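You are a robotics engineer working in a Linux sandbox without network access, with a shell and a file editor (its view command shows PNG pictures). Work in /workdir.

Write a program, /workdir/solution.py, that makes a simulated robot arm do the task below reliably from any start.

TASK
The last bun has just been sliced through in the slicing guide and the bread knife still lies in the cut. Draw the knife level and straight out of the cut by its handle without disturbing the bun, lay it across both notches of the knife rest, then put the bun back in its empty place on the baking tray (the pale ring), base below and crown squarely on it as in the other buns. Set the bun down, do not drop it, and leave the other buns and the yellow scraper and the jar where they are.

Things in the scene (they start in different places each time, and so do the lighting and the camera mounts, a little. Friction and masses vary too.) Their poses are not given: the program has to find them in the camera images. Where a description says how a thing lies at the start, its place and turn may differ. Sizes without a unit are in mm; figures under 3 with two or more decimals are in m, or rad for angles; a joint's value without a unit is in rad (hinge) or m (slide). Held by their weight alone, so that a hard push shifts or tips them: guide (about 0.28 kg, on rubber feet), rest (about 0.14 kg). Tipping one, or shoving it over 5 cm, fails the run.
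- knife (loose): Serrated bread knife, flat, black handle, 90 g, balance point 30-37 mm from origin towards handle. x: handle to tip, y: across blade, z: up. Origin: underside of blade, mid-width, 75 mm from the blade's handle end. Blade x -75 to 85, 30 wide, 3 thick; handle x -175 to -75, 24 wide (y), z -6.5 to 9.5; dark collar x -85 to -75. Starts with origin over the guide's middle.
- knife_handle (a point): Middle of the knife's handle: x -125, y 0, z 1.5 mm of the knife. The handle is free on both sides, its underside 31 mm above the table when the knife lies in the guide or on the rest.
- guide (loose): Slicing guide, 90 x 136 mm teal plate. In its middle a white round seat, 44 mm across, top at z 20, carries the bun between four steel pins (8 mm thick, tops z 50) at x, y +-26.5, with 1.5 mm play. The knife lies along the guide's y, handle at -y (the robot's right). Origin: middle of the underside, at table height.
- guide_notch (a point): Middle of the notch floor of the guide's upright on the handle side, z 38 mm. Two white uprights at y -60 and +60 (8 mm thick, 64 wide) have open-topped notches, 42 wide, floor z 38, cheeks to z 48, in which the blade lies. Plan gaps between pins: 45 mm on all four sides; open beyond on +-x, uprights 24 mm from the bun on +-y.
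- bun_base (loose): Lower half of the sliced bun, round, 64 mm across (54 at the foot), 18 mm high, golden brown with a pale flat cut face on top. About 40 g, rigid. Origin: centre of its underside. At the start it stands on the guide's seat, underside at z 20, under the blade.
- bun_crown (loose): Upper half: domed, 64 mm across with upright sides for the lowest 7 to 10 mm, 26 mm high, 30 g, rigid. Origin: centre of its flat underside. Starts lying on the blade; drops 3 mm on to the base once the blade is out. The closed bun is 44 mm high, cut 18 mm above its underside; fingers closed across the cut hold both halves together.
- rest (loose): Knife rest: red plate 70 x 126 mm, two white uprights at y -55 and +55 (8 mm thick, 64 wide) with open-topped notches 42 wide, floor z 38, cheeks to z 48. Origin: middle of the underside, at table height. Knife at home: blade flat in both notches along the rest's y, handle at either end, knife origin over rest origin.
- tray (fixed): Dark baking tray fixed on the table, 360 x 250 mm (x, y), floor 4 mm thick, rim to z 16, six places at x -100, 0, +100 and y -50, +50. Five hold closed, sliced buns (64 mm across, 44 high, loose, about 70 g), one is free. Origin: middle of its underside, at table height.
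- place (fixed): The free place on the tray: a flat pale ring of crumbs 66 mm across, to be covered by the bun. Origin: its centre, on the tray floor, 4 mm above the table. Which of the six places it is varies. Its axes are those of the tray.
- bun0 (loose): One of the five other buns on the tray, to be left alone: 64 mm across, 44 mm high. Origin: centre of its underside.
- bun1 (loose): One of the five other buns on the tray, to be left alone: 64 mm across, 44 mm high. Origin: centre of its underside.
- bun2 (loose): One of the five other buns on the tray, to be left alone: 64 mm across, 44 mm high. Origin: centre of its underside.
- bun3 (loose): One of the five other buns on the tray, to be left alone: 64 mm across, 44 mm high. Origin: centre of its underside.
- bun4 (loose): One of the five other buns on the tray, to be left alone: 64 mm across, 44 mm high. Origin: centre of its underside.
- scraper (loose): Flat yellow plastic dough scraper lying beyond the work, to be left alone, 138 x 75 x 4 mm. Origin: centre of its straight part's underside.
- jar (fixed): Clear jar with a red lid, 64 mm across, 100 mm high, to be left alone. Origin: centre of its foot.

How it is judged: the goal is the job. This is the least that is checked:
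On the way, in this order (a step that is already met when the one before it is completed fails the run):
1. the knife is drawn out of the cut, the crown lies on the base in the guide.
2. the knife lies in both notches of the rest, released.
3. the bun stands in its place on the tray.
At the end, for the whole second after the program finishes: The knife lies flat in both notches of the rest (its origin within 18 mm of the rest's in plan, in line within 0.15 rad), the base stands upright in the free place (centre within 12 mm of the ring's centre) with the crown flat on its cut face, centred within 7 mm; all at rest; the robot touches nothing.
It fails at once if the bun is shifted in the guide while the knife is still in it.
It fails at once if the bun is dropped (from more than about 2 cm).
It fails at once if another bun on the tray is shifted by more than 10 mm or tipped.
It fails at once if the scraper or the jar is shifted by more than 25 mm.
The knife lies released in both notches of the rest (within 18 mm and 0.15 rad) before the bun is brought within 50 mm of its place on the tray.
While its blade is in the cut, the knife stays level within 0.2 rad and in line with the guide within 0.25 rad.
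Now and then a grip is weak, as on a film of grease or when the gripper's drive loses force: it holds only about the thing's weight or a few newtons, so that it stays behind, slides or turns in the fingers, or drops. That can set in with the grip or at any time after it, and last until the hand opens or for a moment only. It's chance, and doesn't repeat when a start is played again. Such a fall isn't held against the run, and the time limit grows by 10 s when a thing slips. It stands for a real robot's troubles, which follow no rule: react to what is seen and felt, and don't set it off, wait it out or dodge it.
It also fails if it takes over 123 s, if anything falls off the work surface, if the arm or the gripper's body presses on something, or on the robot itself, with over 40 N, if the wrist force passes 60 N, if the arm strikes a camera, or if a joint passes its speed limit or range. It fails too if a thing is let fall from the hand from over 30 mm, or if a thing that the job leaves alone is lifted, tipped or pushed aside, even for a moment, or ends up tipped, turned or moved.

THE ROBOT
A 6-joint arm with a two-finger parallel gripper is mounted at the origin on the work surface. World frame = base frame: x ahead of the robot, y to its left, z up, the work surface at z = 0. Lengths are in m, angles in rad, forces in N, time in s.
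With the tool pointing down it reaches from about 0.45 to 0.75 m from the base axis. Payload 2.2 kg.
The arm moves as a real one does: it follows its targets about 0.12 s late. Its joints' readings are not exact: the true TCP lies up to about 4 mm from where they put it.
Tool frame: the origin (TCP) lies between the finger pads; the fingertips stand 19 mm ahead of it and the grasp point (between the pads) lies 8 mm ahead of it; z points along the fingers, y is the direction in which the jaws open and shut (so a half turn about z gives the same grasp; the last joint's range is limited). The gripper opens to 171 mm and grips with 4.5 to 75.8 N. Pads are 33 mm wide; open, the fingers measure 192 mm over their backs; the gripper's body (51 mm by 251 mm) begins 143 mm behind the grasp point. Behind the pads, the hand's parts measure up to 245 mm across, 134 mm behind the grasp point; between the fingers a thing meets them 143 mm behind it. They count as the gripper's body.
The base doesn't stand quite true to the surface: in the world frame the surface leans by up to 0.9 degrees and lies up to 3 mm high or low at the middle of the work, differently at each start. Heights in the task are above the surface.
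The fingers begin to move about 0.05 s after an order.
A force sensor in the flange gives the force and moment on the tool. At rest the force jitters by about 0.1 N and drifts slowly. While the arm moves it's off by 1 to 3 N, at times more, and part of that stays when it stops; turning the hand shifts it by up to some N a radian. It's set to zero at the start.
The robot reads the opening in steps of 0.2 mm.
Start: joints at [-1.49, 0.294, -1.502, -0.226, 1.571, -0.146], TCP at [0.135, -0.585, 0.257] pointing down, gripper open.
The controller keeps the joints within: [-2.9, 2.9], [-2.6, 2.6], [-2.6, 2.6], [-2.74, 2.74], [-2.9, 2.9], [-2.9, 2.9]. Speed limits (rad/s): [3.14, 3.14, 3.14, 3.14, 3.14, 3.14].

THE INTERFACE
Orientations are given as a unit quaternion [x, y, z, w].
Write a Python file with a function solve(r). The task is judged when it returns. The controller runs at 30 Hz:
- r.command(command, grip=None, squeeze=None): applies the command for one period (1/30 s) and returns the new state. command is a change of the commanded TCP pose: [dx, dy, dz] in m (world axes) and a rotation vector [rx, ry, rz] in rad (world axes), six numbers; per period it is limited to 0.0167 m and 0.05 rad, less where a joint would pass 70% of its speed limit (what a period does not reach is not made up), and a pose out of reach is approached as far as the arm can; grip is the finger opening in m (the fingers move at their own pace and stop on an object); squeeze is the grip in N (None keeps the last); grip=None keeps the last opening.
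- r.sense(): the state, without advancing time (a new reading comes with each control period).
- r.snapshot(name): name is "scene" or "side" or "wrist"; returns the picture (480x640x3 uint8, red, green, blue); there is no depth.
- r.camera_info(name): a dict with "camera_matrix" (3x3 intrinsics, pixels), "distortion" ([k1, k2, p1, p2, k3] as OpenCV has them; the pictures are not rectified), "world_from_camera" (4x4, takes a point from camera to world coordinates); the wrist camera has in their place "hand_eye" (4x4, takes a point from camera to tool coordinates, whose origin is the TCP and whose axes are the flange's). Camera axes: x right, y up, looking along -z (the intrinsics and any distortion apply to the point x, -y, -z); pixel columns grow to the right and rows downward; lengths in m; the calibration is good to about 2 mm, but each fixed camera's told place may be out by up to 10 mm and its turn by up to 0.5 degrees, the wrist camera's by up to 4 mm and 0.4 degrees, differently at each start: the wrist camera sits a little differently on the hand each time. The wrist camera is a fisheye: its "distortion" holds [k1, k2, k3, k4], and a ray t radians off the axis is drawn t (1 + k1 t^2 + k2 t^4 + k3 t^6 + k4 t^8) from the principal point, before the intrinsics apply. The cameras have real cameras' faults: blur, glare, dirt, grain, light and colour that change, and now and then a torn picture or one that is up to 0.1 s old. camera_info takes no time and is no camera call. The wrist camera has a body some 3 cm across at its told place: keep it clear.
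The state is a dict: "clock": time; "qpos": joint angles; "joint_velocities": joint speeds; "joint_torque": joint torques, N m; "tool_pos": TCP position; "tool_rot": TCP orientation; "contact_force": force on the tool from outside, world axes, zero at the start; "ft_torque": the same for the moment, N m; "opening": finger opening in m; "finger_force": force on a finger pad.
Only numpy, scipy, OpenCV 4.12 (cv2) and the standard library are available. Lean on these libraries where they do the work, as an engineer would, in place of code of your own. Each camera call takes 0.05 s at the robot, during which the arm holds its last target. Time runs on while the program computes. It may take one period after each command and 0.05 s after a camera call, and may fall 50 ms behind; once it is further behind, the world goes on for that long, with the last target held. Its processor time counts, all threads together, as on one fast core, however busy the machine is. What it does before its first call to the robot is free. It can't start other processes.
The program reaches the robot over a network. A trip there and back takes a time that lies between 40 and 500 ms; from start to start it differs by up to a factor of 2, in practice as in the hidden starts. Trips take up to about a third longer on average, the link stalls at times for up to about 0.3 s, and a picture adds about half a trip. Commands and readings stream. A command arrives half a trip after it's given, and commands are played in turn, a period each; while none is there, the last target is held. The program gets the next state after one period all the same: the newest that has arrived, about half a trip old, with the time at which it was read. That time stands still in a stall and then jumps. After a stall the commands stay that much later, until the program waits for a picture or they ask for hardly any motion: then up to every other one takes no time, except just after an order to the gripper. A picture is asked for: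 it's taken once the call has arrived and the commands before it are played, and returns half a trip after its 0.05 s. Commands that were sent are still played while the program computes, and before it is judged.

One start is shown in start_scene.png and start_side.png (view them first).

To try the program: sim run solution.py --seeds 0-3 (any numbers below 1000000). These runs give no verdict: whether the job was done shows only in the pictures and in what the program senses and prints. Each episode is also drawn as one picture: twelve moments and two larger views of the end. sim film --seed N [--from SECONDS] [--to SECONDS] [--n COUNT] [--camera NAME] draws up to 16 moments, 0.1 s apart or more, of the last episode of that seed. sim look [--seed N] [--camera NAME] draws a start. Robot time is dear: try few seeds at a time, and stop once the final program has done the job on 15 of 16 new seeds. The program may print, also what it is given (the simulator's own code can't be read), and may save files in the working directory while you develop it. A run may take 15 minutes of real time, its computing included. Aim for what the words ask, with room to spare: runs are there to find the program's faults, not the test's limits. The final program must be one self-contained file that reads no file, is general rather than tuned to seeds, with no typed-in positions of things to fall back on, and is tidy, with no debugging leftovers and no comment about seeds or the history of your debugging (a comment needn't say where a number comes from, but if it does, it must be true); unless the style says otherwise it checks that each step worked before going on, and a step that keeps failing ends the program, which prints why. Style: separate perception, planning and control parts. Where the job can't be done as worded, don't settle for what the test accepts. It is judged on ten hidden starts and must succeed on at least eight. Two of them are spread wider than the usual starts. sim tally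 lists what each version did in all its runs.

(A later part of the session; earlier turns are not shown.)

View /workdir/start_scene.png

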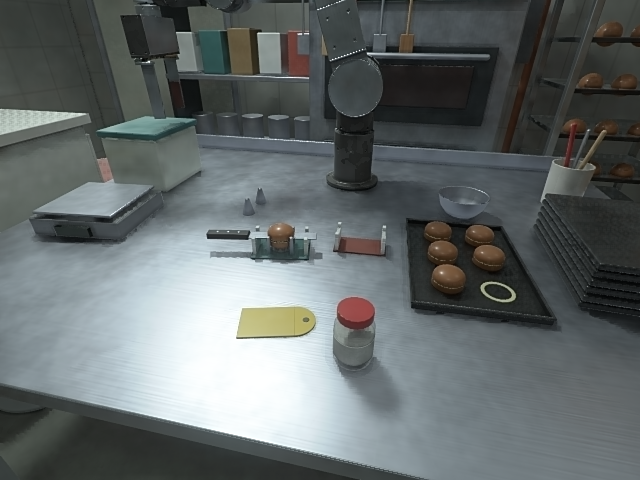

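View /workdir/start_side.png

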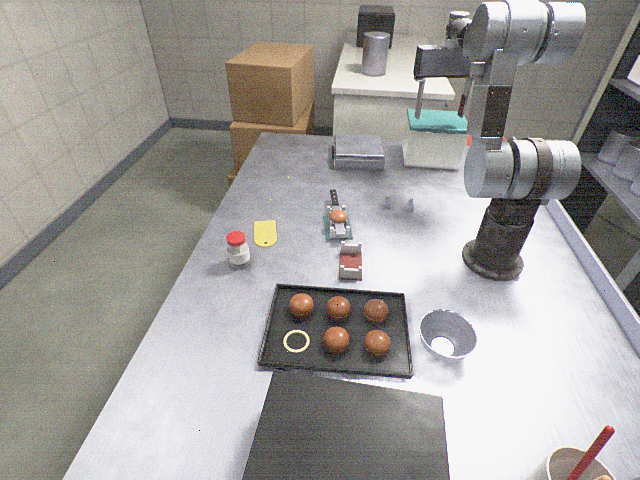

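```bash
cd /workdir; cat > dev/pad.py <<'E'
exec(open('dev/t2.py').read().split("if __name__")[0])
from scipy.optimize import least_squares
names=['back','thick','tip','w0','w1','recess']; p=np.array([-68,2.5,18.5,15.7,16,0.7])
def padpts(p,op,side):
    i=side*(op/2/MM+p[5]);o=i+side*p[1]
    return np.array([(s*w,y,z) for s in(-1,1) for y in(i,o) for w,z in((p[3],p[2]),(p[4],p[0]))])
def hand_parts(op): return [Part(padpts(p,op,s),'any') for s in(-1,1)]
data=[]
for k in range(7):
    info,log,shots=pickle.load(open(f'dev/data/s{k}.pkl','rb'))
    data.append([(View(im,info[n],toolT(s),s['opening']),s['opening']) for n,im,s in shots if n=='wrist'])
M=np.zeros((7,6)); sp=np.array([2.3*MM]*3+[.004]*3)
for it in range(3):
    obs=[]
    for k,D in enumerate(data):
        S=Scene(); S.mount.set(M[k])
        for v,op in D: v.hand.parts=hand_parts(op)
        O=S.fit([v for v,_ in D],[],calibrate=True,reaches=(6,4,3,2) if it==0 else (3,2)); M[k]=S.mount.q
        if it==2: cv2.imwrite(f'dev/o{k}.png',np.vstack([draw(O,v,5)[1150:1700,700:2200] for v,_ in D[-3:]]))
        for o in O:
            op=[b for a,b in D if a is o.view][0]
            for j,side in enumerate((-1,1)):
                m=(o.owner==j)&(o.weight>.4)&(abs(o.offset)<2)
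                obs.append((k,o.view,op,side,(o.pixels+o.normal*o.offset[:,None])[m]))
    def res(x):
        Mx=x[6:].reshape(7,6)*sp; Ts=[frame(*m) for m in Mx]; r=[x[6:]*.6,[(x[2]-18.5)/2]]
        for k,v,op,side,px in obs:
            P=v.project(apply(inv(v.told@Ts[k]),padpts(x,op,side)*MM)); h=P[cv2.convexHull(P.astype(np.float32),returnPoints=False).ravel()]
            e=np.roll(h,-1,0)-h;n=np.c_[e[:,1],-e[:,0]]/np.linalg.norm(e,axis=1)[:,None]
            r.append(((px[:,None]-h)*n).sum(2).max(1)*.5)
        return np.concatenate(r)
    s=least_squares(res,np.r_[p,(M/sp).ravel()],loss='soft_l1',f_scale=.3,max_nfev=15,diff_step=None)
    p=s.x[:6];M=s.x[6:].reshape(7,6)*sp;print(dict(zip(names,p.round(2))),np.median(abs(s.fun))*2)
print(M*1000,M.mean(0)*1000)
E
python3 dev/pad.py; python3 -c "
import cv2,numpy as np
cv2.imwrite('m.png',np.hstack([cv2.imread(f'dev/o{k}.png') for k in (1,2)]))"
```

View /workdir/m.png

```text
{'back': np.float64(-65.79), 'thick': np.float64(2.63), 'tip': np.float64(16.9), 'w0': np.float64(15.42), 'w1': np.float64(15.4), 'recess': np.float64(0.18)} 0.3290962455093671
{'back': np.float64(-65.48), 'thick': np.float64(2.85), 'tip': np.float64(15.11), 'w0': np.float64(15.21), 'w1': np.float64(15.24), 'recess': np.float64(-0.08)} 0.30950036591437957
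{'back': np.float64(-65.29), 'thick': np.float64(2.91), 'tip': np.float64(14.6), 'w0': np.float64(15.06), 'w1': np.float64(15.24), 'recess': np.float64(-0.17)} 0.3160471044475076
[[-0.5071  1.1017  5.1696  3.3508  4.2815  9.6237]
 [-1.482  -1.5392 -0.0359  4.1579  8.3262  1.6961]
 [ 0.3017 -0.3267  0.929  -0.2434  5.1054  0.1492]
 [-0.8391  3.0341 -1.6331 -1.5069  4.7075 -4.1177]
 [-0.3894 -0.9506  1.8925 -0.0394  3.3207  1.88  ]
 [ 2.3517 -0.4539  0.15    0.1924 -0.0929  2.7979]
 [ 2.1171 -0.875  -0.0454 -0.2464  1.2197 -4.3913]] [ 0.2218 -0.0014  0.9181  0.8093  3.8383  1.0911]
```

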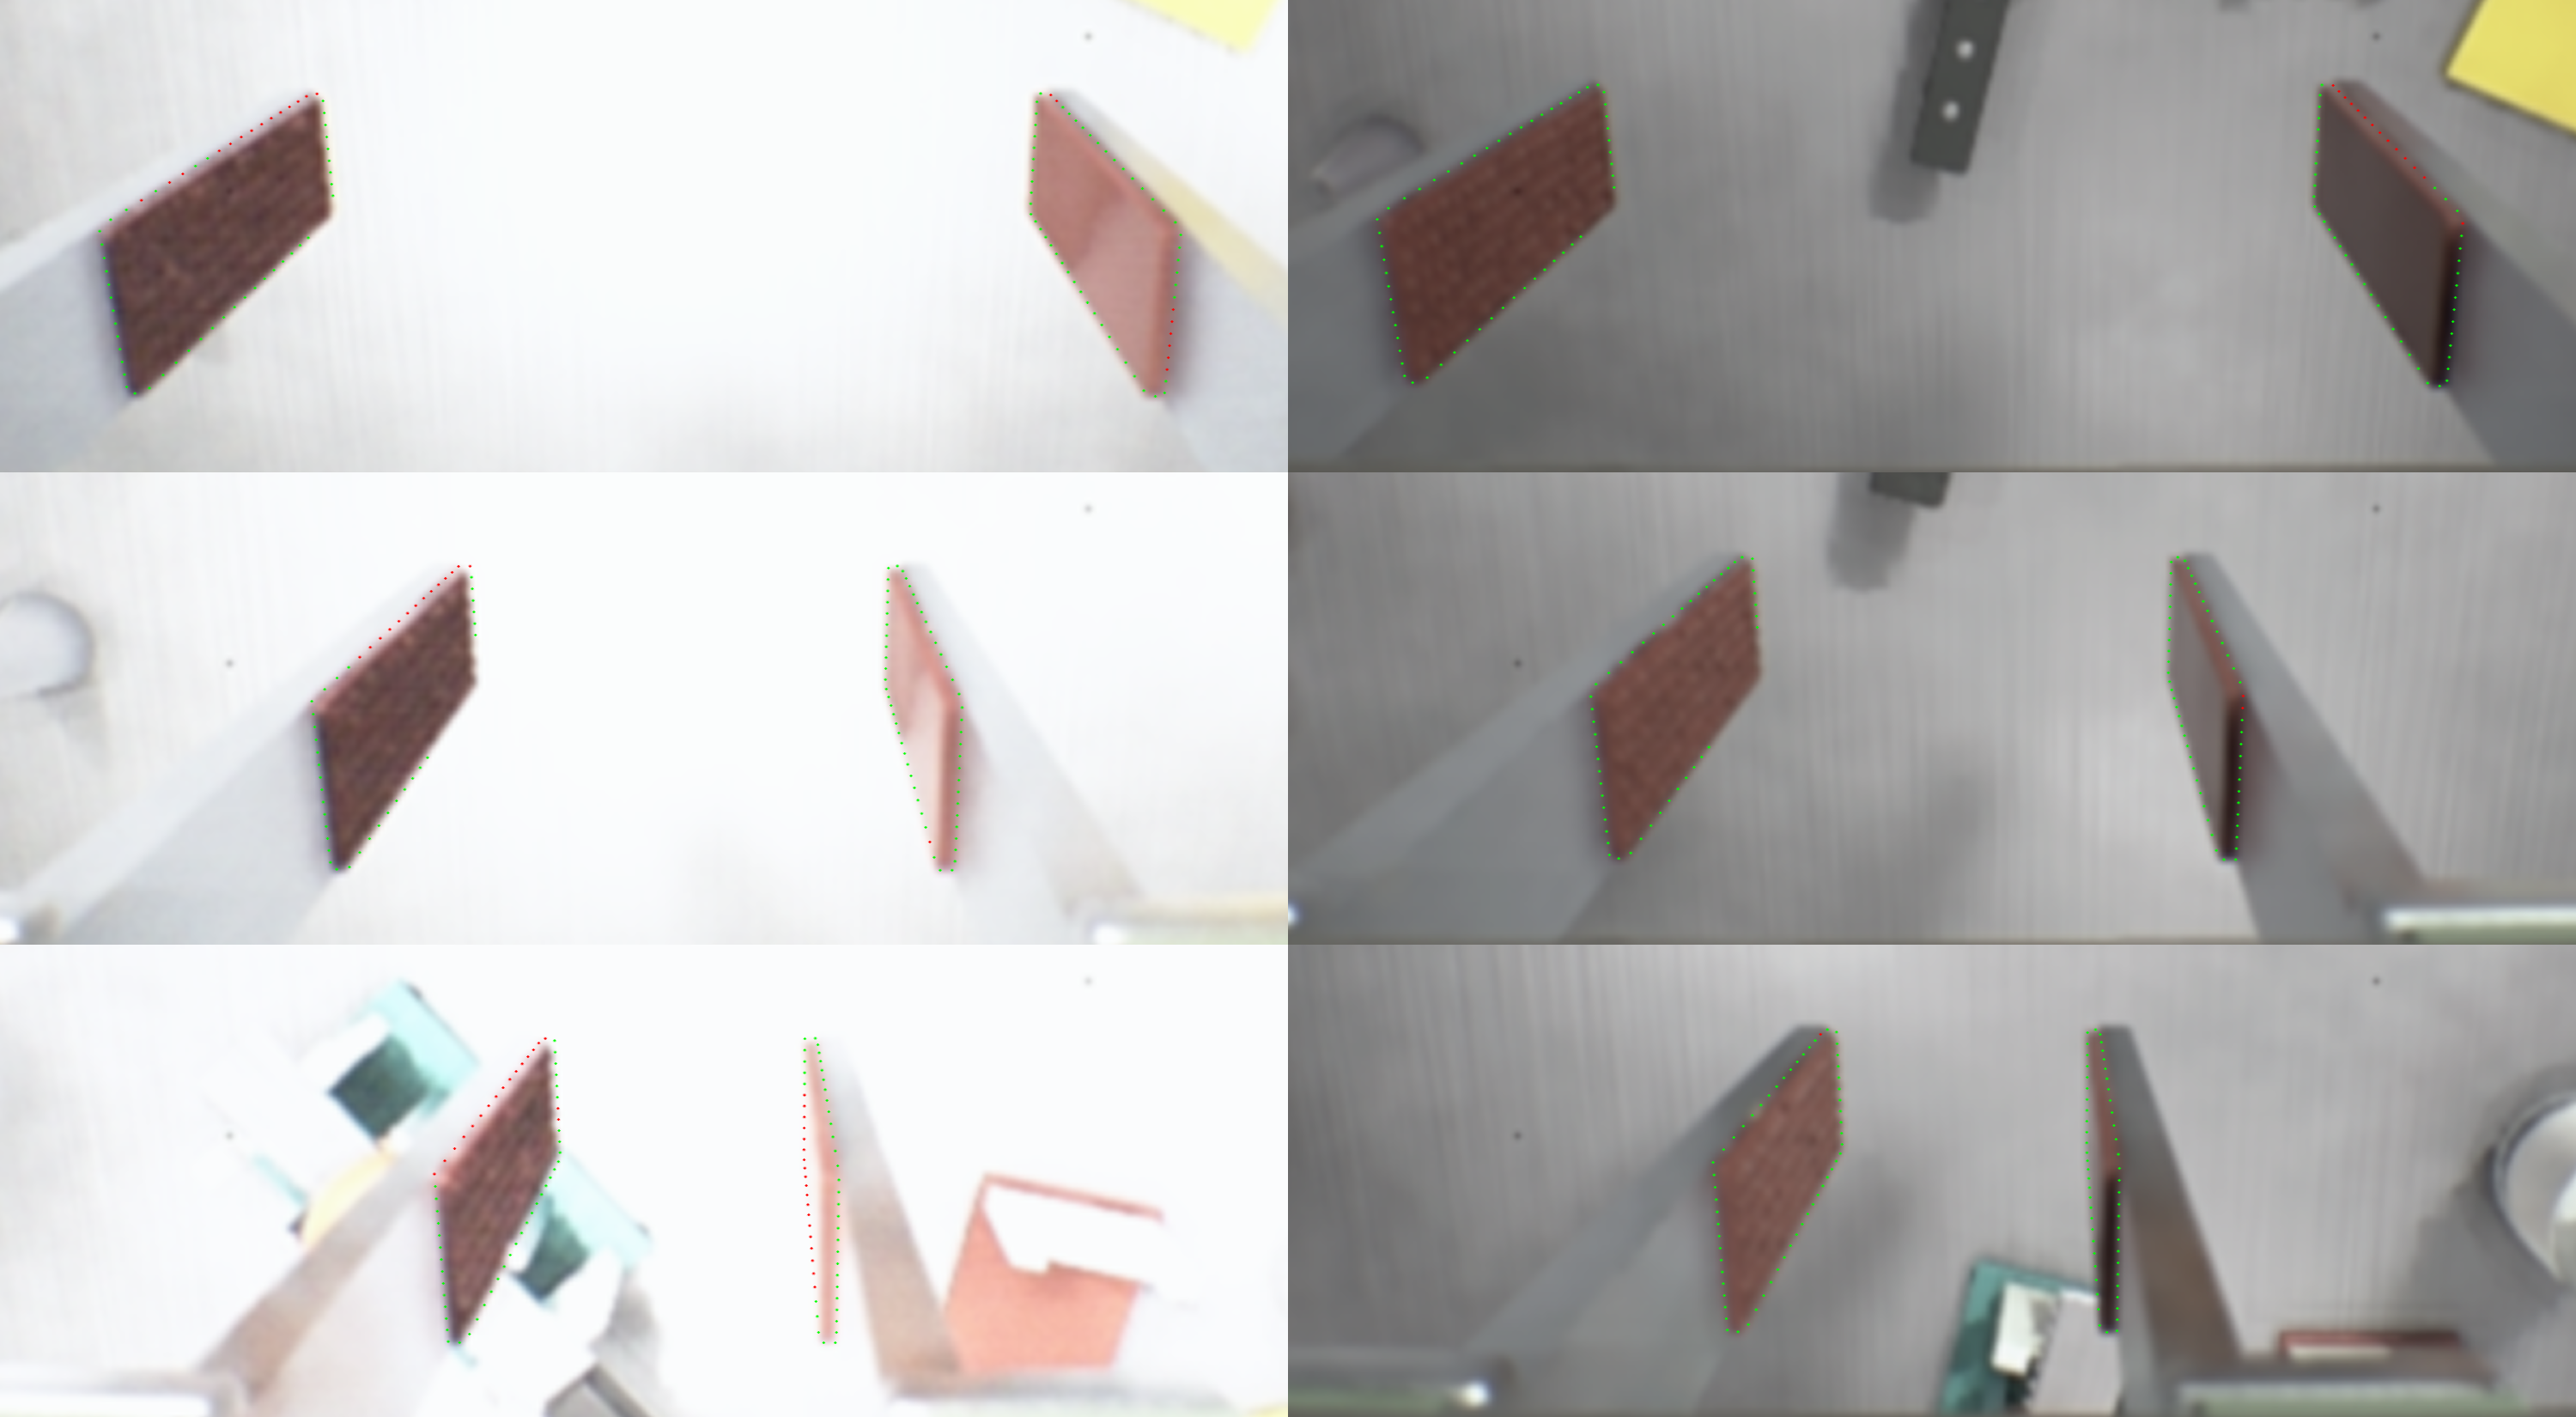

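```bash
cd /workdir; cat > dev/t3.py <<'E'
exec(open('dev/t2.py').read().split("if __name__")[0])
out=[]
for k in (1,3,5,6):
    V=load(k);S=Scene()
    g=np.stack(np.meshgrid(np.arange(0.1,0.95,.002),np.arange(-.8,.6,.002),indexing='ij'),-1)
    v=V[0] if k in(1,6) else V[2]
    px=v.project(apply(S.camera_from_table(v),np.c_[g.reshape(-1,2),np.zeros(g.size//2)])).reshape(g.shape).astype(np.float32)
    im=cv2.remap(v.image,px,None,cv2.INTER_LINEAR).astype(np.uint8)[...,::-1].copy()
    for x in range(0,425,50): im[x,::3]=(0,255,0); cv2.putText(im,f'{.1+x*.002:.1f}',(0,x),0,.4,(0,0,255))
    for y in range(0,700,50): im[::3,y]=(0,255,0); cv2.putText(im,f'{-.8+y*.002:.1f}',(y,12),0,.4,(0,0,255))
    out.append(im)
cv2.imwrite('m.png',np.vstack([np.hstack(out[:2]),np.hstack(out[2:])]))
E
python3 dev/t3.py
```

View /workdir/m.png

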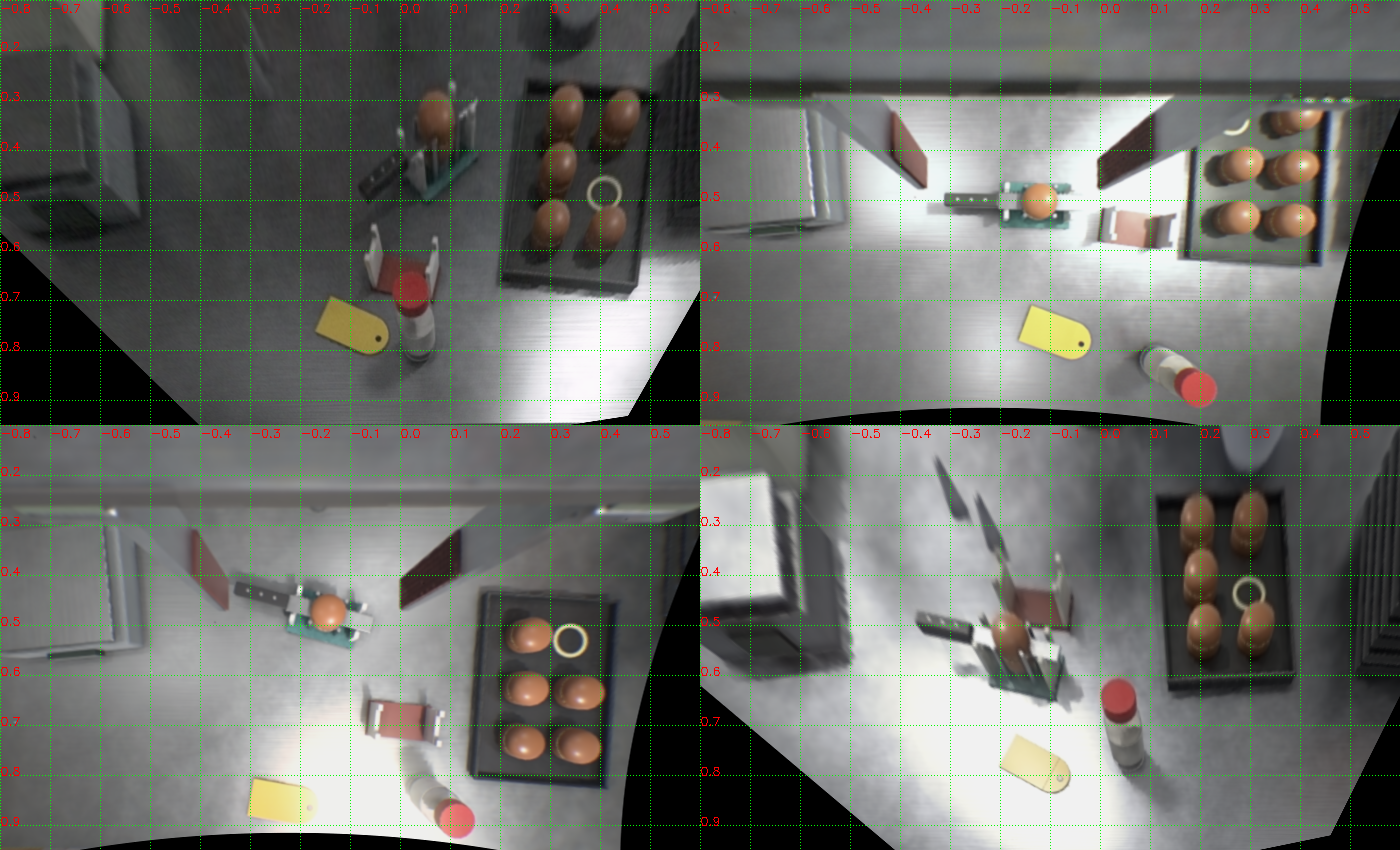

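```bash
cd /workdir; cat > dev/p1_head.py <<'E'
"""Draw the knife out of the sliced bun, lay it on its rest, put the bun back on the tray.

Parts, in this order: geometry and models, perception, planning, control, the job.
Lengths are in m and angles in rad, except that models and stencils are written in mm.

A pose is six numbers: x, y, z, roll, pitch, yaw. The table frame is the world frame laid on
the measured work surface. The hand frame is the tool frame turned over, so that its z points
up: x is towards the wrist camera, y is the direction of the jaws.
"""
import itertools

import cv2
import numpy as np
from numpy.lib.stride_tricks import sliding_window_view
from numpy.linalg import inv, norm
from scipy.spatial import ConvexHull
from scipy.spatial.transform import Rotation

cv2.setNumThreads(1)
MM = 1e-3


class Failure(Exception):
    """A step that cannot be completed; the message says why."""


# ======================================================================================
# Geometry and models
# ======================================================================================

FLIP = np.diag([1.0, -1.0, -1.0, 1.0])


def frame(x=0.0, y=0.0, z=0.0, roll=0.0, pitch=0.0, yaw=0.0):
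    T = np.eye(4)
    T[:3, :3] = Rotation.from_euler("xyz", [roll, pitch, yaw]).as_matrix()
    T[:3, 3] = x, y, z
    return T


def pose_of(T):
    return np.r_[T[:3, 3], Rotation.from_matrix(T[:3, :3]).as_euler("xyz")]


def apply(T, points):
    return np.asarray(points) @ T[:3, :3].T + T[:3, 3]


def wrap(angle, period=2 * np.pi):
    return (angle + period / 2) % period - period / 2


def at_height(pose, z):
    return np.r_[pose[:2], z, pose[3:]]


def shifted(pose, x=0.0, y=0.0, z=0.0):
    """The pose moved along its own axes."""
    return np.r_[apply(frame(*pose), (x, y, z)), pose[3:]]


# How the inside of an outline differs from its outside, as weights on red, green, blue.
CUES = {"red": (1, -.5, -.5), "teal": (-1, .5, .5), "crust": (.8, 0, -.8),
        "dark": (-.33, -.33, -.33), "light": (.33, .33, .33), "any": (0, 0, 0)}


class Part:
    """A convex piece of a model. A part without a cue only hides what is behind it."""

    def __init__(self, points_mm, cue=None, solid=True):
        self.points = np.array(points_mm, float) * MM
        self.cue = cue
        self.centre = self.points.mean(0)
        self.radius = norm(self.points - self.centre, axis=1).max()
        self.planes = None
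        if solid:
            self.planes = np.unique(ConvexHull(self.points).equations.round(7), axis=0)


def box(xs, ys, zs, cue=None):
    return Part(list(itertools.product(xs, ys, zs)), cue)


def turned(profile, cue=None, x=0.0, y=0.0, sides=28):
    """A part turned about z from (radius, height) pairs; one pair gives a flat disc."""
    angles = np.arange(sides) * 2 * np.pi / sides
    points = [(x + r * np.cos(a), y + r * np.sin(a), z) for r, z in profile for a in angles]
    return Part(points, cue, solid=len(profile) > 1)


def uprights(distance, foot):
    parts = []
    for y in (-distance, distance):
        ys = (y - 4, y + 4)
        parts += [box((-32, 32), ys, (foot, 38), "any"),
                  box((-32, -21), ys, (foot, 48), "any"), box((21, 32), ys, (foot, 48), "any")]
    return parts


def hand_parts(opening):
    """Gripper body, pads and fingers in the hand frame; the pads as measured in pictures."""
    parts = [box((-27, 27), (-126, 126), (133, 215))]
    for side in (-1, 1):
        inner = side * opening / 2 / MM
        parts.append(box((-15.3, 15.3), (inner, inner + side * 2.8), (-16, 65), "any"))
        parts.append(Part([(x, inner + side * y, z) for x in (-17, 17)
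                           for y, z in ((3.5, -19), (11, -19), (3.5, 135), (24, 135))]))
    return parts


CROWN_PROFILE = [(32, 0), (32, 8), (30, 13.5), (25.5, 18.5), (18.5, 22.5), (9, 25.3), (1, 26)]
BASE_PROFILE = [(27, 0), (31, 6), (32, 12), (32, 18)]

GUIDE = ([box((-45, 45), (-68, 68), (2, 8), "teal"), turned([(22, 8), (22, 20)], sides=16)]
         + uprights(60, 8)
         + [turned([(4, 8), (4, 50)], "any", x, y, 8)
            for x in (-26.5, 26.5) for y in (-26.5, 26.5)])
REST = [box((-35, 35), (-63, 63), (0, 6), "red")] + uprights(55, 6)
KNIFE = ([box((-175, -75), (-12, 12), (-6.5, 9.5), "dark"),
          box((-75, 85), (-15, 15), (0, 3), "any")]
         + [turned([(3, 10)], "light", x, sides=8) for x in (-150, -125, -100)])
CROWN = [turned(CROWN_PROFILE, "crust")]
BASE = [turned(BASE_PROFILE, "any")]
BUN = [turned(BASE_PROFILE + [(r, z + 18) for r, z in CROWN_PROFILE[1:]], "crust")]
RING = [turned([(33, 0)], "light"), turned([(25, 0)], "dark")]
JAR = [turned([(32, 0), (32, 100)], sides=12)]
PLACES = np.array(list(itertools.product((-100, 0, 100), (-50, 50)))) * MM

NOTCH_Z = 38 * MM       # height of the notch floors of guide and rest, and of the cut
SEAT_Z = 20 * MM
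TRAY_Z = 4 * MM
BASE_HEIGHT = 18 * MM
FINGERTIP = 19 * MM     # below the TCP
HANDLE_WIDTH = 24 * MM
BUN_WIDTH = 64 * MM


E
python3 - <<'E'
s=open('/workdir/dev/p2_perc.py').read()
a=s.index('class Unknown'); 
head=s[:a]
body='''class Unknown:
    """A pose that is being estimated, with a Gaussian prior; a spread of 0 holds a value."""

    def __init__(self, q, spread):
        self.mean = np.array(q, float)
        self.spread = np.array(spread, float)
        self.set(self.mean)

    def set(self, q):
        self.q = np.array(q, float)
        self.T = frame(*self.q)


class Body(Unknown):
    """A thing with a model. Its pose is in the table frame, or the hand frame when held."""

    def __init__(self, parts, q, spread=np.zeros(6), held=False):
        super().__init__(q, spread)
        self.parts = parts
        self.held = held
        self.support = 0.0      # how well the last fit was borne out, from 0 to 1


LYING = (.05, .05, .7 * MM, 0, 0, 1)    # spreads of a thing that lies level at a known height
ROUND = (.05, .05, .7 * MM, 0, 0, 0)


class View:
    """One picture, white-balanced, with the lens and the pose it was taken from."""

    def __init__(self, picture, info, hand_pose=None, opening=None):
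        self.K, self.distortion = np.array(info["camera_matrix"]), np.array(info["distortion"])
        self.hand_pose = hand_pose
        self.on_wrist = hand_pose is not None
        if self.on_wrist:
            self.told = FLIP @ np.array(info["hand_eye"]) @ FLIP
            self.hand = Body(hand_parts(opening), np.zeros(6), held=True)
            self.jitter = Unknown(np.zeros(6), [.3 * MM] * 3 + [.001] * 3)
        else:
            self.told = np.array(info["world_from_camera"]) @ FLIP
        sample = cv2.blur(picture, (5, 5))[8:330:6, 8::6].reshape(-1, 3) + 1.0
        sample = sample[(sample.max(1) < 245) & (sample.min(1) > 25)]
        tint = np.ones(3)
        if len(sample) > 100:
            tint = np.median(sample / sample.mean(1, keepdims=True), axis=0)
        balanced = picture.astype(np.float32) / tint.astype(np.float32)
        self.image = cv2.GaussianBlur(np.minimum(balanced, 255 / float(tint.max())), (0, 0), .7)
        self._hsv = None

    def project(self, points):
        """Pixels of points given in the camera's frame (x right, y down, z ahead)."""
        x, y = (points[:, :2] / np.maximum(points[:, 2:], 1e-3)).T
        r2 = x * x + y * y
        if self.on_wrist:
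            k1, k2, k3, k4 = self.distortion[:4]
            r = np.sqrt(r2) + 1e-9
            t = np.arctan(r)
            t2 = t * t
            gain = t * (1 + t2 * (k1 + t2 * (k2 + t2 * (k3 + t2 * k4)))) / r
            x, y = x * gain, y * gain
        else:
            k1, k2, p1, p2, k3 = self.distortion
            r2 = np.minimum(r2, 1.5)
            gain = 1 + r2 * (k1 + r2 * (k2 + r2 * k3))
            x, y = (x * gain + 2 * p1 * x * y + p2 * (r2 + 2 * x * x),
                    y * gain + 2 * p2 * x * y + p1 * (r2 + 2 * y * y))
        return np.c_[x * self.K[0, 0] + self.K[0, 2], y * self.K[1, 1] + self.K[1, 2]]

    def colour_map(self, colour):
        """How well each pixel matches one of the scene's colours, from 0 to 1."""
        if self._hsv is None:
            smooth = cv2.GaussianBlur(self.image, (0, 0), 1.0)
            hue, saturation, value = cv2.split(cv2.cvtColor(smooth, cv2.COLOR_RGB2HSV))
            self._hsv = hue, saturation * value / (value + 25), cv2.log(value + 12)
        hue, chroma, light = self._hsv
        if colour == "dark":
            contrast = cv2.blur(light, (41, 41)) - light
            return np.clip(contrast / .45, 0, 1) * np.clip(2 - chroma / .15, 0, 1)
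        if colour == "pale":
            return np.clip((light - cv2.blur(light, (15, 15))) / .12, 0, 1)
        centre, half, least, full = self.HUES[colour]
        off = np.abs(hue - centre)
        off = np.minimum(off, 360 - off)
        return (np.clip((half - off) / 6 + .5, 0, 1)
                * np.clip((chroma - least) / (full - least), 0, 1))

    # Middle and half width of the hue in degrees; chroma at which a match begins and is full.
    HUES = {"red": (356, 19, .08, .2), "crust": (26, 14, .15, .3),
            "yellow": (56, 12, .15, .3), "teal": (176, 30, .06, .18)}


def blocked(origin, points, planes, reach):
    """Whether each line from origin to points enters a convex part within 'reach' of its length."""
    start = planes[:, :3] @ origin + planes[:, 3]
    rate = (points - origin) @ planes[:, :3].T
    cross = -start / np.where(np.abs(rate) < 1e-12, 1e-12, rate)
    enter = np.where(rate < 0, cross, 0).max(1)
    leave = np.where(rate >= 0, cross, 9).min(1)
    return (enter < leave) & (enter < reach)


def silhouette(points, spacing):
    """Samples on the outline of a convex cloud in the camera's frame, and their directions."""
    flat = (points[:, :2] / np.maximum(points[:, 2:], 1e-3)).astype(np.float32)
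    corners = points[cv2.convexHull(flat * 500, returnPoints=False).ravel()]
    sides = np.roll(corners, -1, 0) - corners
    rays = corners / norm(corners, axis=1, keepdims=True)
    lengths = norm(np.roll(rays, -1, 0) - rays, axis=1) + 1e-9
    ends = np.cumsum(lengths)
    count = max(int(ends[-1] / spacing), 6)
    along = (np.arange(count) + .5) * ends[-1] / count
    index = np.searchsorted(ends, along)
    share = 1 - (ends[index] - along) / lengths[index]
    direction = sides[index] / (norm(sides[index], axis=1, keepdims=True) + 1e-12)
    return corners[index] + share[:, None] * sides[index], direction


class Outline:
    """The visible outline samples of one body in one view, and the edges found near them."""

    def __init__(self, view, body, placed):
        """'placed' maps this body and all that may hide it to their camera-frame poses."""
        self.view, self.body = view, body
        rows = []
        for k, part in enumerate(body.parts):
            if part.cue:
                points, along = silhouette(apply(placed[body], part.points), 2.5 / view.K[0, 0])
                rows.append((points, along, np.full(len(points), k)))
        points, along, owner = (np.concatenate(column) for column in zip(*rows))
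        rays = points / norm(points, axis=1, keepdims=True)
        outward = np.cross(along, rays)
        outward /= norm(outward, axis=1, keepdims=True) + 1e-12
        beside = points + outward * norm(points, axis=1, keepdims=True) * 1.5 / view.K[0, 0]
        cues = np.array([part.cue or "" for part in body.parts])[owner]
        pixels = view.project(points)
        keep = (points[:, 2] > .05) & np.all((pixels > 6) & (pixels < (633, 473)), axis=1)
        for other, T in placed.items():
            centres = apply(T, [part.centre for part in other.parts])
            misses = np.sqrt(np.maximum((centres ** 2).sum(1) - (rays @ centres.T) ** 2, 0))
            close = keep[:, None] & (misses < [part.radius + 3 * MM for part in other.parts])
            if other is body:
                close[np.arange(len(owner)), owner] = False
            for k in np.flatnonzero(close.any(0)):
                part, test, back = other.parts[k], np.flatnonzero(close[:, k]), inv(T)
                if part.planes is None:
                    continue
                # There is no edge to be seen against a part of the same colour.
                alike = (cues[test] == part.cue) & ((other is body) | (part.cue == "crust"))
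                hidden = (blocked(back[:3, 3], apply(back, points[test]), part.planes, .995)
                          | blocked(back[:3, 3], apply(back, beside[test]), part.planes,
                                    np.where(alike, 9, .97)))
                keep[test[hidden]] = False
        back = inv(placed[body])
        self.points, self.beside = apply(back, points[keep]), apply(back, beside[keep])
        self.cues = cues[keep]
        self.cue_weights = np.array([CUES[c] for c in self.cues], np.float32).reshape(-1, 3)

    def measure(self, T, reach):
        """Look across the outline, up to 'reach' pixels each way, for the likeliest edge."""
        self.seen = apply(T, self.points)
        self.pixels = self.view.project(self.seen)
        normal = self.view.project(apply(T, self.beside)) - self.pixels
        self.normal = normal / (norm(normal, axis=1, keepdims=True) + 1e-12)
        steps = np.arange(-reach - 1.5, reach + 1.6, .5)
        line = self.pixels[:, None] + steps[:, None] * self.normal[:, None]
        sideways = self.normal[:, None, ::-1] * (1, -1)
        profile = sum(cv2.remap(self.view.image, (line + s * sideways).astype(np.float32), None,
                                cv2.INTER_LINEAR) for s in (-1.2, 0, 1.2)) / 3
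        drop, steps = profile[:, :-4] - profile[:, 4:], steps[3:-3]
        strength = np.where((self.cues == "any")[:, None],
                            np.sqrt(np.einsum("nsc,nsc->ns", drop, drop) / 3),
                            np.einsum("nsc,nc->ns", drop, self.cue_weights))
        mid, left, right = strength[:, 1:-1], strength[:, :-2], strength[:, 2:]
        peaks = np.where((mid >= left) & (mid > right), np.maximum(mid, 0), 0)
        best = np.argmax(peaks * np.exp(-(steps / reach) ** 2), axis=1)
        at = np.arange(len(best)), best
        bend = np.minimum(left[at] + right[at] - 2 * mid[at], -1e-6)
        self.offset = steps[best] + np.clip(.25 * (left[at] - right[at]) / bend, -.5, .5)
        self.weight = peaks[at] ** 2 / (peaks[at] ** 2 + 9.0 ** 2)

    def slopes(self):
        """Outward motion in pixels of each sample per metre of motion in the camera's frame."""
        return np.stack([((self.view.project(self.seen + step) - self.pixels)
                          * self.normal).sum(1) / 1e-5 for step in np.eye(3) * 1e-5], axis=1)

    def hits(self):
        """For each sample, how surely it lies on an edge of the right kind."""
        return self.weight * (np.abs(self.offset) < 1.3)


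def patch(half_x, half_y, rim):
    """Stencil of a rectangle: +1 on it, -1 on a rim around it."""
    def stencil(x, y):
        outside = np.maximum(abs(x) - half_x, abs(y) - half_y)
        return 1 * (outside <= 0) - ((outside > 3) & (outside < rim))
    return stencil


def disc(radius, rim, hole=0):
    """Stencil of a disc or a ring."""
    def stencil(x, y):
        r = np.hypot(x, y)
        return (1 * ((r >= hole) & (r <= radius))
                - ((r < hole - 3) | ((r > radius + 3) & (r < radius + rim))))
    return stencil


def guide_plate(x, y):
    return np.where((np.hypot(x, y) < 36) | ((abs(x) < 18) & (abs(y) < 70)), 0,
                    patch(45, 68, 20)(x, y))


class Pattern:
    """What a thing looks like from above: layers of (colour, height, stencil), at several turns."""

    GRID = 4 * MM
    HALF = 24       # cells

    def __init__(self, layers, turns=1):
        self.yaws = wrap(np.arange(turns) * np.pi / turns, np.pi)
        self.layers = [(colour, z) for colour, z, _ in layers]
        u, v = (np.indices((2 * self.HALF + 1,) * 2) - self.HALF) * self.GRID / MM
        self.kernels = []
        for _, _, stencil in layers:
            masks = [stencil(u * np.cos(a) + v * np.sin(a), v * np.cos(a) - u * np.sin(a))
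                     for a in self.yaws]
            self.kernels.append(np.array([(m > 0) / (m > 0).sum() - (m < 0) / (m < 0).sum()
                                          for m in masks], np.float32) / len(layers))


GUIDE_PATTERN = Pattern([("teal", 8 * MM, guide_plate), ("crust", 52 * MM, disc(30, 20))], 30)
REST_PATTERN = Pattern([("red", 6 * MM, patch(35, 51, 24))], 30)
BUN_PATTERN = Pattern([("crust", 32 * MM, disc(30, 16))])
RING_PATTERN = Pattern([("pale", TRAY_Z, disc(33, 12, 25))])
LID_PATTERN = Pattern([("red", 98 * MM, disc(28, 18))])
SCRAPER_PATTERN = Pattern([("yellow", 4 * MM, patch(37, 66, 16))], 20)
HANDLE_PATTERN = Pattern([("dark", 25 * MM, patch(50, 11, 18))], 36)


class Scene:
    """What is known of the table, the things on it and the wrist camera's true mounting."""

    # The top views cover all that the arm can reach ahead of it.
    CORNER = np.array([0.2, -0.6])
    CELLS = np.stack(np.indices((190, 310)), -1) * Pattern.GRID + CORNER

    def __init__(self):
        self.mount = Unknown(np.zeros(6), [2.3 * MM] * 3 + [.004] * 3)
        self.lean = Unknown(np.zeros(6), [0, 0, 0, .004, .004, .004])       # of the hand
        self.level = Unknown(np.zeros(6), [0, 0, 3 * MM, .008, .008, 0])    # of the table
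        self.middle = frame(0.6)
        self.things = {}
        self.tray = self.scraper = None

    # ---- frames ----------------------------------------------------------------------

    @property
    def table(self):
        return self.middle @ self.level.T @ inv(self.middle)

    def to_table(self, hand_pose):
        """The hand's true pose in the table frame, from the 4x4 pose that the arm reports."""
        T = hand_pose.copy()
        T[:3, :3] = self.lean.T[:3, :3] @ T[:3, :3]
        return inv(self.table) @ T

    def to_arm(self, pose):
        """The pose to ask of the arm so that the hand takes 'pose' in the table frame."""
        T = self.table @ frame(*pose)
        T[:3, :3] = self.lean.T[:3, :3].T @ T[:3, :3]
        return pose_of(T)

    def camera_from_table(self, view):
        if not view.on_wrist:
            return inv(view.told) @ self.table
        return inv(self.to_table(view.hand_pose) @ view.jitter.T @ view.told @ self.mount.T)

    def camera_from(self, view, body):
        if body.held:
            return inv(view.told @ self.mount.T) @ body.T
        return self.camera_from_table(view) @ body.T

    # ---- coarse search: colour patterns in top views ---------------------------------

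    def top_view(self, views, colour, height):
        """The mean colour map of the views, laid on the level 'height' above the table."""
        total, count = 0, 0
        for view in views:
            plan = self.CELLS[::3, ::3]
            points = np.c_[plan.reshape(-1, 2), np.full(plan.size // 2, height)]
            pixels = view.project(apply(self.camera_from_table(view), points))
            pixels = cv2.warpAffine(pixels.reshape(plan.shape).astype(np.float32),
                                    np.eye(2, 3) * 3, self.CELLS.shape[1::-1])
            free = np.ones(view.image.shape[:2], np.float32)
            if view.on_wrist:
                T = self.camera_from(view, view.hand)
                for part in view.hand.parts:
                    corners = view.project(silhouette(apply(T, part.points), .03)[0])
                    cv2.fillPoly(free, [np.clip(corners, -3000, 3000).astype(np.int32)], 0)
                free = cv2.erode(free, np.ones((7, 7), np.uint8))
            total += cv2.remap(view.colour_map(colour) * free, pixels, None, cv2.INTER_LINEAR)
            count += cv2.remap(free, pixels, None, cv2.INTER_LINEAR)
        return total / np.maximum(count, 1)

    def response(self, views, pattern):
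        """How well the pattern, averaged over its turns, matches at each cell; and the layers."""
        layers = [self.top_view(views, colour, z) for colour, z in pattern.layers]
        return sum(cv2.filter2D(layer, -1, kernels.mean(0), borderType=cv2.BORDER_CONSTANT)
                   for layer, kernels in zip(layers, pattern.kernels)), layers

    def search(self, views, pattern, allowed=True, count=4):
        """The best matches as (score, x, y, yaw), best first.

        The fixed cameras, being less exactly placed, only vote on what the wrist camera finds.
        """
        response, layers = self.response([v for v in views if v.on_wrist], pattern)
        votes = np.zeros_like(response)
        for view in views:
            if not view.on_wrist:
                votes += cv2.dilate(self.response([view], pattern)[0], np.ones((11, 11)))
        response = np.where(allowed, response, -1).astype(np.float32)
        play, size = 5, 2 * Pattern.HALF + 1
        layers = [np.pad(layer, Pattern.HALF + play) for layer in layers]
        matches = []
        for _ in range(count):
            i, j = np.unravel_index(np.argmax(response), response.shape)
            cv2.circle(response, (int(j), int(i)), 12, -1, cv2.FILLED)
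            scores = sum(np.tensordot(
                sliding_window_view(layer[i:i + size + 2 * play, j:j + size + 2 * play],
                                    (size, size)), kernels, ((2, 3), (1, 2)))
                for layer, kernels in zip(layers, pattern.kernels))
            di, dj, k = np.unravel_index(np.argmax(scores), scores.shape)
            x, y = self.CELLS[i, j] + Pattern.GRID * (np.array([di, dj]) - play)
            matches.append((scores[di, dj, k] + .6 * votes[i, j], x, y, pattern.yaws[k]))
        return sorted(matches, reverse=True)

    def outside(self, centre, distance):
        """The cells of the top views that lie beyond a distance from a point."""
        return norm(self.CELLS - centre[:2], axis=-1) > distance

    # ---- fine fit: model outlines on picture edges -----------------------------------

    def outlines(self, views, bodies, with_hand=False):
        found = []
        for view in views:
            placed = {body: self.camera_from(view, body)
                      for body in [*self.things.values(), *bodies, view.hand]}
            found += [Outline(view, body, placed) for body in bodies + [view.hand] * with_hand]
        return [outline for outline in found if len(outline.points) >= 6]

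    def fit(self, views, bodies, reaches=(8, 5, 3, 2), calibrate=False):
        """Move bodies (and the calibration) until their outlines lie on the pictures' edges."""
        unknowns = list(bodies)
        if calibrate:
            unknowns += [self.mount, self.lean, self.level] + [view.jitter for view in views]
        free = [(u, i) for u in unknowns for i in range(6) if u.spread[i] > 0]
        for stage, reach in enumerate(reaches):
            if stage % 2 == 0:
                outlines = self.outlines(views, bodies, calibrate)
            for _ in range(2):
                self._improve(outlines, free, reach)
        for outline in outlines:
            outline.measure(self.camera_from(outline.view, outline.body), 3)
        for body in bodies:
            hits = np.concatenate([np.zeros(8)] + [o.hits() for o in outlines if o.body is body])
            body.support = float(hits.mean())
        return outlines

    def best_fit(self, views, candidates, reaches=(8, 5, 3, 2)):
        """Fit each of several guesses at one thing; return the one best borne out."""
        for body in candidates:
            self.fit(views, [body], reaches)
        return max(candidates, key=lambda body: body.support)

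    def _improve(self, outlines, free, reach):
        """One robust Gauss-Newton step."""
        poses = [self.camera_from(o.view, o.body) for o in outlines]
        changes = [{} for _ in outlines]
        for column, (unknown, i) in enumerate(free):
            q = unknown.q
            unknown.set(q + 1e-6 * np.eye(6)[i])
            for o, T, change in zip(outlines, poses, changes):
                if unknown in (o.body, o.view.jitter, self.mount, self.lean, self.level):
                    change[column] = (self.camera_from(o.view, o.body) - T)[:3] / 1e-6
            unknown.set(q)
        H = np.diag([u.spread[i] ** -2 for u, i in free])
        b = H @ np.array([u.mean[i] - u.q[i] for u, i in free])
        for o, T, change in zip(outlines, poses, changes):
            o.measure(T, reach)
            columns = list(change)
            points = np.c_[o.points, np.ones(len(o.points))]
            J = ((o.slopes()[:, :, None] * points[:, None]).reshape(-1, 12)
                 @ np.reshape(list(change.values()), (-1, 12)).T)
            w = .4 * o.weight / (1 + (o.offset / (.5 * reach)) ** 2) ** 2
            for cue in set(o.cues):
                # Blur and glare grow or shrink a whole outline: that part is eliminated.
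                Jc, wc, rc = (a[o.cues == cue] for a in (J, w, o.offset))
                pull, firm = wc @ Jc, wc.sum() + 4
                H[np.ix_(columns, columns)] += (Jc.T * wc) @ Jc - np.outer(pull, pull) / firm
                b[columns] += (Jc.T * wc) @ rc - pull * (wc @ rc) / firm
        for (unknown, i), step in zip(free, np.linalg.solve(H, b)):
            unknown.set(unknown.q + step * np.eye(6)[i])

    # ---- the things as they lie at the start -----------------------------------------

    def find_guide(self, views):
        """The guide with the bun and the knife in it; the handle is on the robot's right."""
        wrist = [view for view in views if view.on_wrist]
        _, x, y, yaw = self.search(views, GUIDE_PATTERN)[0]
        for name in ("guide", "knife"):
            self.things.pop(name, None)
        self.things["crown"] = Body(CROWN, (x, y, NOTCH_Z + 3 * MM, 0, 0, 0), ROUND)
        self.things["base"] = Body(BASE, (x, y, SEAT_Z, 0, 0, 0))
        knife = self.best_fit(wrist[-1:], [Body(KNIFE, (x, y, NOTCH_Z, 0, 0, yaw + turn), LYING)
                                           for turn in np.pi / 2 + np.array([-.12, 0, .12])])
        self.things["knife"] = knife
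        self.things["guide"] = Body(GUIDE, (x, y, 0, 0, 0, knife.q[5] - np.pi / 2), LYING)
        self.fit(wrist[-1:], [self.things["guide"], self.things["crown"]])

    def find_rest(self, views):
        self.things.pop("rest", None)
        matches = self.search(views, REST_PATTERN, self.outside(self.things["guide"].q, .06))
        self.things["rest"] = self.best_fit(
            [view for view in views if view.on_wrist][-1:],
            [Body(REST, (x, y, 0, 0, 0, yaw), LYING) for score, x, y, yaw in matches
             if score >= .8 * matches[0][0] or score == matches[0][0]])

    def find_tray(self, views):
        """The lattice of six places that best explains five buns and one ring."""
        wrist = [view for view in views if view.on_wrist]
        allowed = self.outside(self.things["guide"].q, .08)
        buns, ring = (cv2.dilate(self.response(wrist, pattern)[0] * allowed, np.ones((3, 3)))
                      for pattern in (BUN_PATTERN, RING_PATTERN))
        anchors = np.array([m[1:3] for m in self.search(wrist, BUN_PATTERN, allowed, 6)])
        yaws = np.arange(-np.pi / 2, np.pi / 2, .03)
        lattice = np.array([PLACES @ frame(yaw=yaw)[:2, :2].T for yaw in yaws])
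        places = (anchors[:, None, None, None] + lattice[:, None] - lattice[:, :, None])
        cells = np.clip(np.round((places - self.CORNER) / Pattern.GRID).astype(int), 0,
                        np.array(buns.shape) - 1)
        on_bun, on_ring = (m[cells[..., 0], cells[..., 1]] for m in (buns, ring))
        scores = on_bun.sum(-1, keepdims=True) - 2 * on_bun + on_ring
        *best, free = np.unravel_index(np.argmax(scores), scores.shape)
        places = places[tuple(best)]
        self.tray = np.r_[places.mean(0), 0, 0, 0, yaws[best[1]]]
        for k, (x, y) in enumerate(np.delete(places, free, 0)):
            self.things[f"bun{k}"] = Body(BUN, (x, y, TRAY_Z, 0, 0, 0), ROUND)
        self.things["ring"] = Body(RING, (*places[free], TRAY_Z, 0, 0, 0), ROUND)
        self.fit(wrist[-1:], [self.things["ring"], *self.tray_buns()])

    def tray_buns(self):
        return [self.things[f"bun{k}"] for k in range(5)]

    def find_bystanders(self, views):
        _, x, y, _ = self.search(views, LID_PATTERN, self.outside(self.things["rest"].q, .07))[0]
        self.things["jar"] = Body(JAR, (x, y, 0, 0, 0, 0))
        _, x, y, yaw = self.search(views, SCRAPER_PATTERN, count=2)[0]
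        self.scraper = np.array([x, y, 0, 0, 0, yaw])

    def calibrate(self, views):
        """Fit the camera's mounting, the table and the things to all wrist views at once."""
        bodies = [self.things[name] for name in ("guide", "knife", "crown", "rest", "ring")]
        self.fit(views, bodies, (7, 5, 3, 2), calibrate=True)

'''
open('/workdir/dev/p2_perc.py','w').write(head+body)
E
cat > dev/t2.py <<'E'
import pickle,time,sys
exec(open('dev/p1_head.py').read()+open('dev/p2_perc.py').read()); exec(open('dev/viz.py').read())
np.set_printoptions(precision=4,suppress=True,linewidth=200)
def toolT(s):
    T=np.eye(4);T[:3,:3]=Rotation.from_quat(s['tool_rot']).as_matrix();T[:3,3]=s['tool_pos'];return T@FLIP
def load(k):
    info,log,shots=pickle.load(open(f'dev/data/s{k}.pkl','rb'))
    return [View(im,info[n],toolT(s),s['opening']) if n=='wrist' else View(im,info[n]) for n,im,s in shots]
def run(k):
    T=[time.process_time()]
    tick=lambda:T.append(time.process_time())
    V=load(k); S=Scene(); W=[v for v in V if v.on_wrist];tick()
    if k==0: W=[V[3],V[5],V[6],V[9]]
    S.find_guide(V[:2]+[W[1] if k else W[2]]);tick(); S.find_rest(V[:2]+[W[0]] if k else V[:2]+[W[1]]);tick(); S.find_tray([W[3]]);tick(); S.find_bystanders(V[:2]+W);tick()
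    S.calibrate(W);tick()
    print(k,np.diff(T),'\n mount',S.mount.q*1000,'lean',S.lean.q[3:]*1000,'level',S.level.q[2:5]*1000,S.tray,S.scraper)
    for n,b in S.things.items(): print(' ',n,b.q[[0,1,2,5]],round(b.support,2))
    return S,W
if __name__=='__main__':
  for k in range(7): S,W=run(k)
E
python3 dev/t2.py
```

```text
0 [0.4437 1.0063 0.4765 0.4458 0.4845 1.2661] 
 mount [ 3.671  -0.6103 -0.5056  6.1767  2.3214  0.9273] lean [ 0.8878 -1.6166  1.4886] level [ 0.0193 -3.052   7.3786] [0.422  0.2914 0.     0.     0.     0.1092] [ 0.796 -0.164  0.     0.     0.     0.   ]
  crown [0.4381 0.0007 0.041  0.    ] 0.5
  base [ 0.432 -0.     0.02   0.   ] 0.0
  knife [0.4359 0.0017 0.038  1.5803] 0.78
  guide [0.4367 0.0015 0.0001 0.0037] 0.56
  rest [ 0.7    -0.0275 -0.0001  0.0111] 0.79
  bun0 [0.324  0.2293 0.004  0.    ] 0.61
  bun1 [0.3145 0.3298 0.004  0.    ] 0.54
  bun2 [0.416  0.3398 0.004  0.    ] 0.68
  bun3 [0.5256 0.25   0.004  0.    ] 0.79
  bun4 [0.5158 0.3503 0.004  0.    ] 0.8
  ring [0.43   0.2437 0.004  0.    ] 0.94
  jar [0.764 0.088 0.    0.   ] 0.0
1 [0.1527 0.933  0.3898 0.5084 0.3762 1.2412] 
 mount [-0.9928 -1.9462  0.2732  2.8197  5.7724  0.4247] lean [-0.296  -0.2541  0.4987] level [ 2.5306  2.7423 -0.8639] [ 0.5193  0.3388  0.      0.      0.     -0.0708] [ 0.768  -0.092   0.      0.      0.     -0.4712]
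  crown [0.4497 0.0732 0.0409 0.    ] 0.61
  base [0.452 0.068 0.02  0.   ] 0.0
  knife [0.4504 0.0733 0.0382 2.2843] 0.58
  guide [ 0.4507  0.0733 -0.0001  0.7098] 0.57
  rest [ 0.6715  0.011   0.0001 -0.2253] 0.77
  bun0 [0.4068 0.3039 0.004  0.    ] 0.59
  bun1 [0.4192 0.4045 0.004  0.    ] 0.62
  bun2 [0.5071 0.2918 0.004  0.    ] 0.7
  bun3 [0.515  0.3928 0.004  0.    ] 0.03
  bun4 [0.6207 0.3827 0.0041 0.    ] 0.59
  ring [0.6114 0.288  0.0041 0.    ] 0.24
  jar [0.8   0.032 0.    0.   ] 0.0
2 [0.1736 0.863  0.3482 0.4562 0.3169 1.2948] 
 mount [0.7239 0.1831 0.8528 3.308  3.5432 0.2113] lean [ 1.9758 -0.7333  0.5793] level [-1.6198  0.9901 -4.0949] [0.609  0.3161 0.     0.     0.     0.0192] [ 0.796  -0.132   0.      0.      0.     -0.4712]
  crown [ 0.5689 -0.0363  0.041   0.    ] 0.83
  base [ 0.568 -0.036  0.02   0.   ] 0.0
  knife [ 0.5687 -0.0366  0.0377  1.3217] 0.83
  guide [ 0.5689 -0.037  -0.0003 -0.2466] 0.75
  rest [ 0.6953 -0.053   0.0004  0.0012] 0.72
  bun0 [0.512  0.3689 0.004  0.    ] 0.74
  bun1 [0.6133 0.2705 0.004  0.    ] 0.82
  bun2 [0.6119 0.3702 0.004  0.    ] 0.74
  bun3 [0.714  0.2714 0.004  0.    ] 0.76
  bun4 [0.7114 0.3704 0.004  0.    ] 0.69
  ring [0.515  0.2698 0.0041 0.    ] 0.94
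  jar [0.764 0.076 0.    0.   ] 0.0
3 [0.1506 0.8278 0.3589 0.4295 0.3042 1.2715] 
 mount [-0.3054  3.461  -1.4863  1.26    2.4596 -3.9571] lean [ 1.0283 -1.9857  0.9711] level [-1.2421  7.2306  0.3486] [ 0.4355  0.3083  0.      0.      0.     -0.1008] [ 0.764  -0.088   0.      0.      0.     -0.3142]
  crown [ 0.5081 -0.13    0.041   0.    ] 0.9
  base [ 0.508 -0.128  0.02   0.   ] 0.0
  knife [ 0.5079 -0.1297  0.038   1.5517] 0.77
  guide [ 0.508  -0.1301 -0.0001 -0.0207] 0.69
  rest [ 0.5554  0.0788 -0.     -0.0506] 0.35
  bun0 [0.339  0.3634 0.004  0.    ] 0.68
  bun1 [0.433  0.2569 0.004  0.    ] 0.75
  bun2 [0.4396 0.3564 0.004  0.    ] 0.74
  bun3 [0.5331 0.2503 0.004  0.    ] 0.83
  bun4 [0.5399 0.35   0.004  0.    ] 0.79
  ring [0.3333 0.2592 0.004  0.    ] 0.89
  jar [0.816 0.112 0.    0.   ] 0.0
4 [0.2001 0.7869 0.3125 0.5037 0.3444 1.2718] 
 mount [-0.3142 -0.3646  1.8983  3.9462  3.0218  1.197 ] lean [ 1.1475 -1.7255  0.9159] level [1.5232 1.0896 4.429 ] [ 0.6315  0.3179  0.      0.      0.     -0.0708] [ 0.732  -0.044   0.      0.      0.      0.1571]
  crown [0.6121 0.0103 0.041  0.    ] 0.73
  base [0.612 0.008 0.02  0.   ] 0.0
  knife [0.6115 0.0097 0.0378 1.4982] 0.82
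  guide [ 0.6118  0.0099  0.     -0.0771] 0.7
  rest [ 0.3875 -0.1844  0.0001  0.1446] 0.53
  bun0 [0.5286 0.2716 0.004  0.    ] 0.75
  bun1 [0.6308 0.2676 0.004  0.    ] 0.78
  bun2 [0.6343 0.3687 0.004  0.    ] 0.69
  bun3 [0.7313 0.2634 0.004  0.    ] 0.76
  bun4 [0.7351 0.3644 0.004  0.    ] 0.7
  ring [0.5339 0.3726 0.0041 0.    ] 0.93
  jar [0.804 0.088 0.    0.   ] 0.0
5 [0.2677 0.8539 0.3706 0.4865 0.347  1.3804] 
 mount [ 2.3247 -0.0077  0.0728  4.2803 -0.0963  1.1909] lean [ 0.2666 -0.9639 -0.182 ] level [-0.1996  9.4369 -0.5698] [ 0.6305  0.2696  0.      0.      0.     -0.1308] [ 0.852  -0.236   0.      0.      0.     -0.1571]
  crown [ 0.4884 -0.154   0.041   0.    ] 0.85
  base [ 0.488 -0.156  0.02   0.   ] 0.0
  knife [ 0.4878 -0.1541  0.0378  1.3014] 0.75
  guide [ 0.4886 -0.1539  0.0002 -0.2661] 0.69
  rest [ 0.6948  0.0126 -0.0001 -0.1209] 0.3
  bun0 [0.5243 0.2264 0.004  0.    ] 0.81
  bun1 [0.6258 0.2191 0.004  0.    ] 0.8
  bun2 [0.6332 0.3212 0.004  0.    ] 0.7
  bun3 [0.7271 0.2114 0.004  0.    ] 0.7
  bun4 [0.7349 0.3139 0.004  0.    ] 0.58
  ring [0.5346 0.3285 0.0041 0.    ] 0.93
  jar [0.828 0.04  0.    0.   ] 0.0
6 [0.1763 0.8315 0.283  0.477  0.3053 1.32  ] 
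 mount [ 2.5278 -0.333   0.1759  3.6124 -0.5068 -4.0891] lean [ 2.9306 -1.3551  1.0711] level [-0.5237  0.6619 -0.3136] [0.4306 0.2451 0.     0.     0.     0.0492] [ 0.772  -0.132   0.      0.      0.     -0.4712]
  crown [ 0.5857 -0.1501  0.041   0.    ] 0.89
  base [ 0.584 -0.152  0.02   0.   ] 0.0
  knife [ 0.5853 -0.1501  0.0378  1.3529] 0.87
  guide [ 0.5857 -0.15   -0.     -0.221 ] 0.75
  rest [ 0.4615 -0.1225  0.0001 -0.1122] 0.79
  bun0 [0.3341 0.1897 0.004  0.    ] 0.68
  bun1 [0.3287 0.2898 0.004  0.    ] 0.72
  bun2 [0.4344 0.1955 0.004  0.    ] 0.72
  bun3 [0.5344 0.2011 0.004  0.    ] 0.82
  bun4 [0.5288 0.3015 0.004  0.    ] 0.81
  ring [0.4306 0.2966 0.004  0.    ] 0.93
  jar [0.752 0.048 0.    0.   ] 0.0
```

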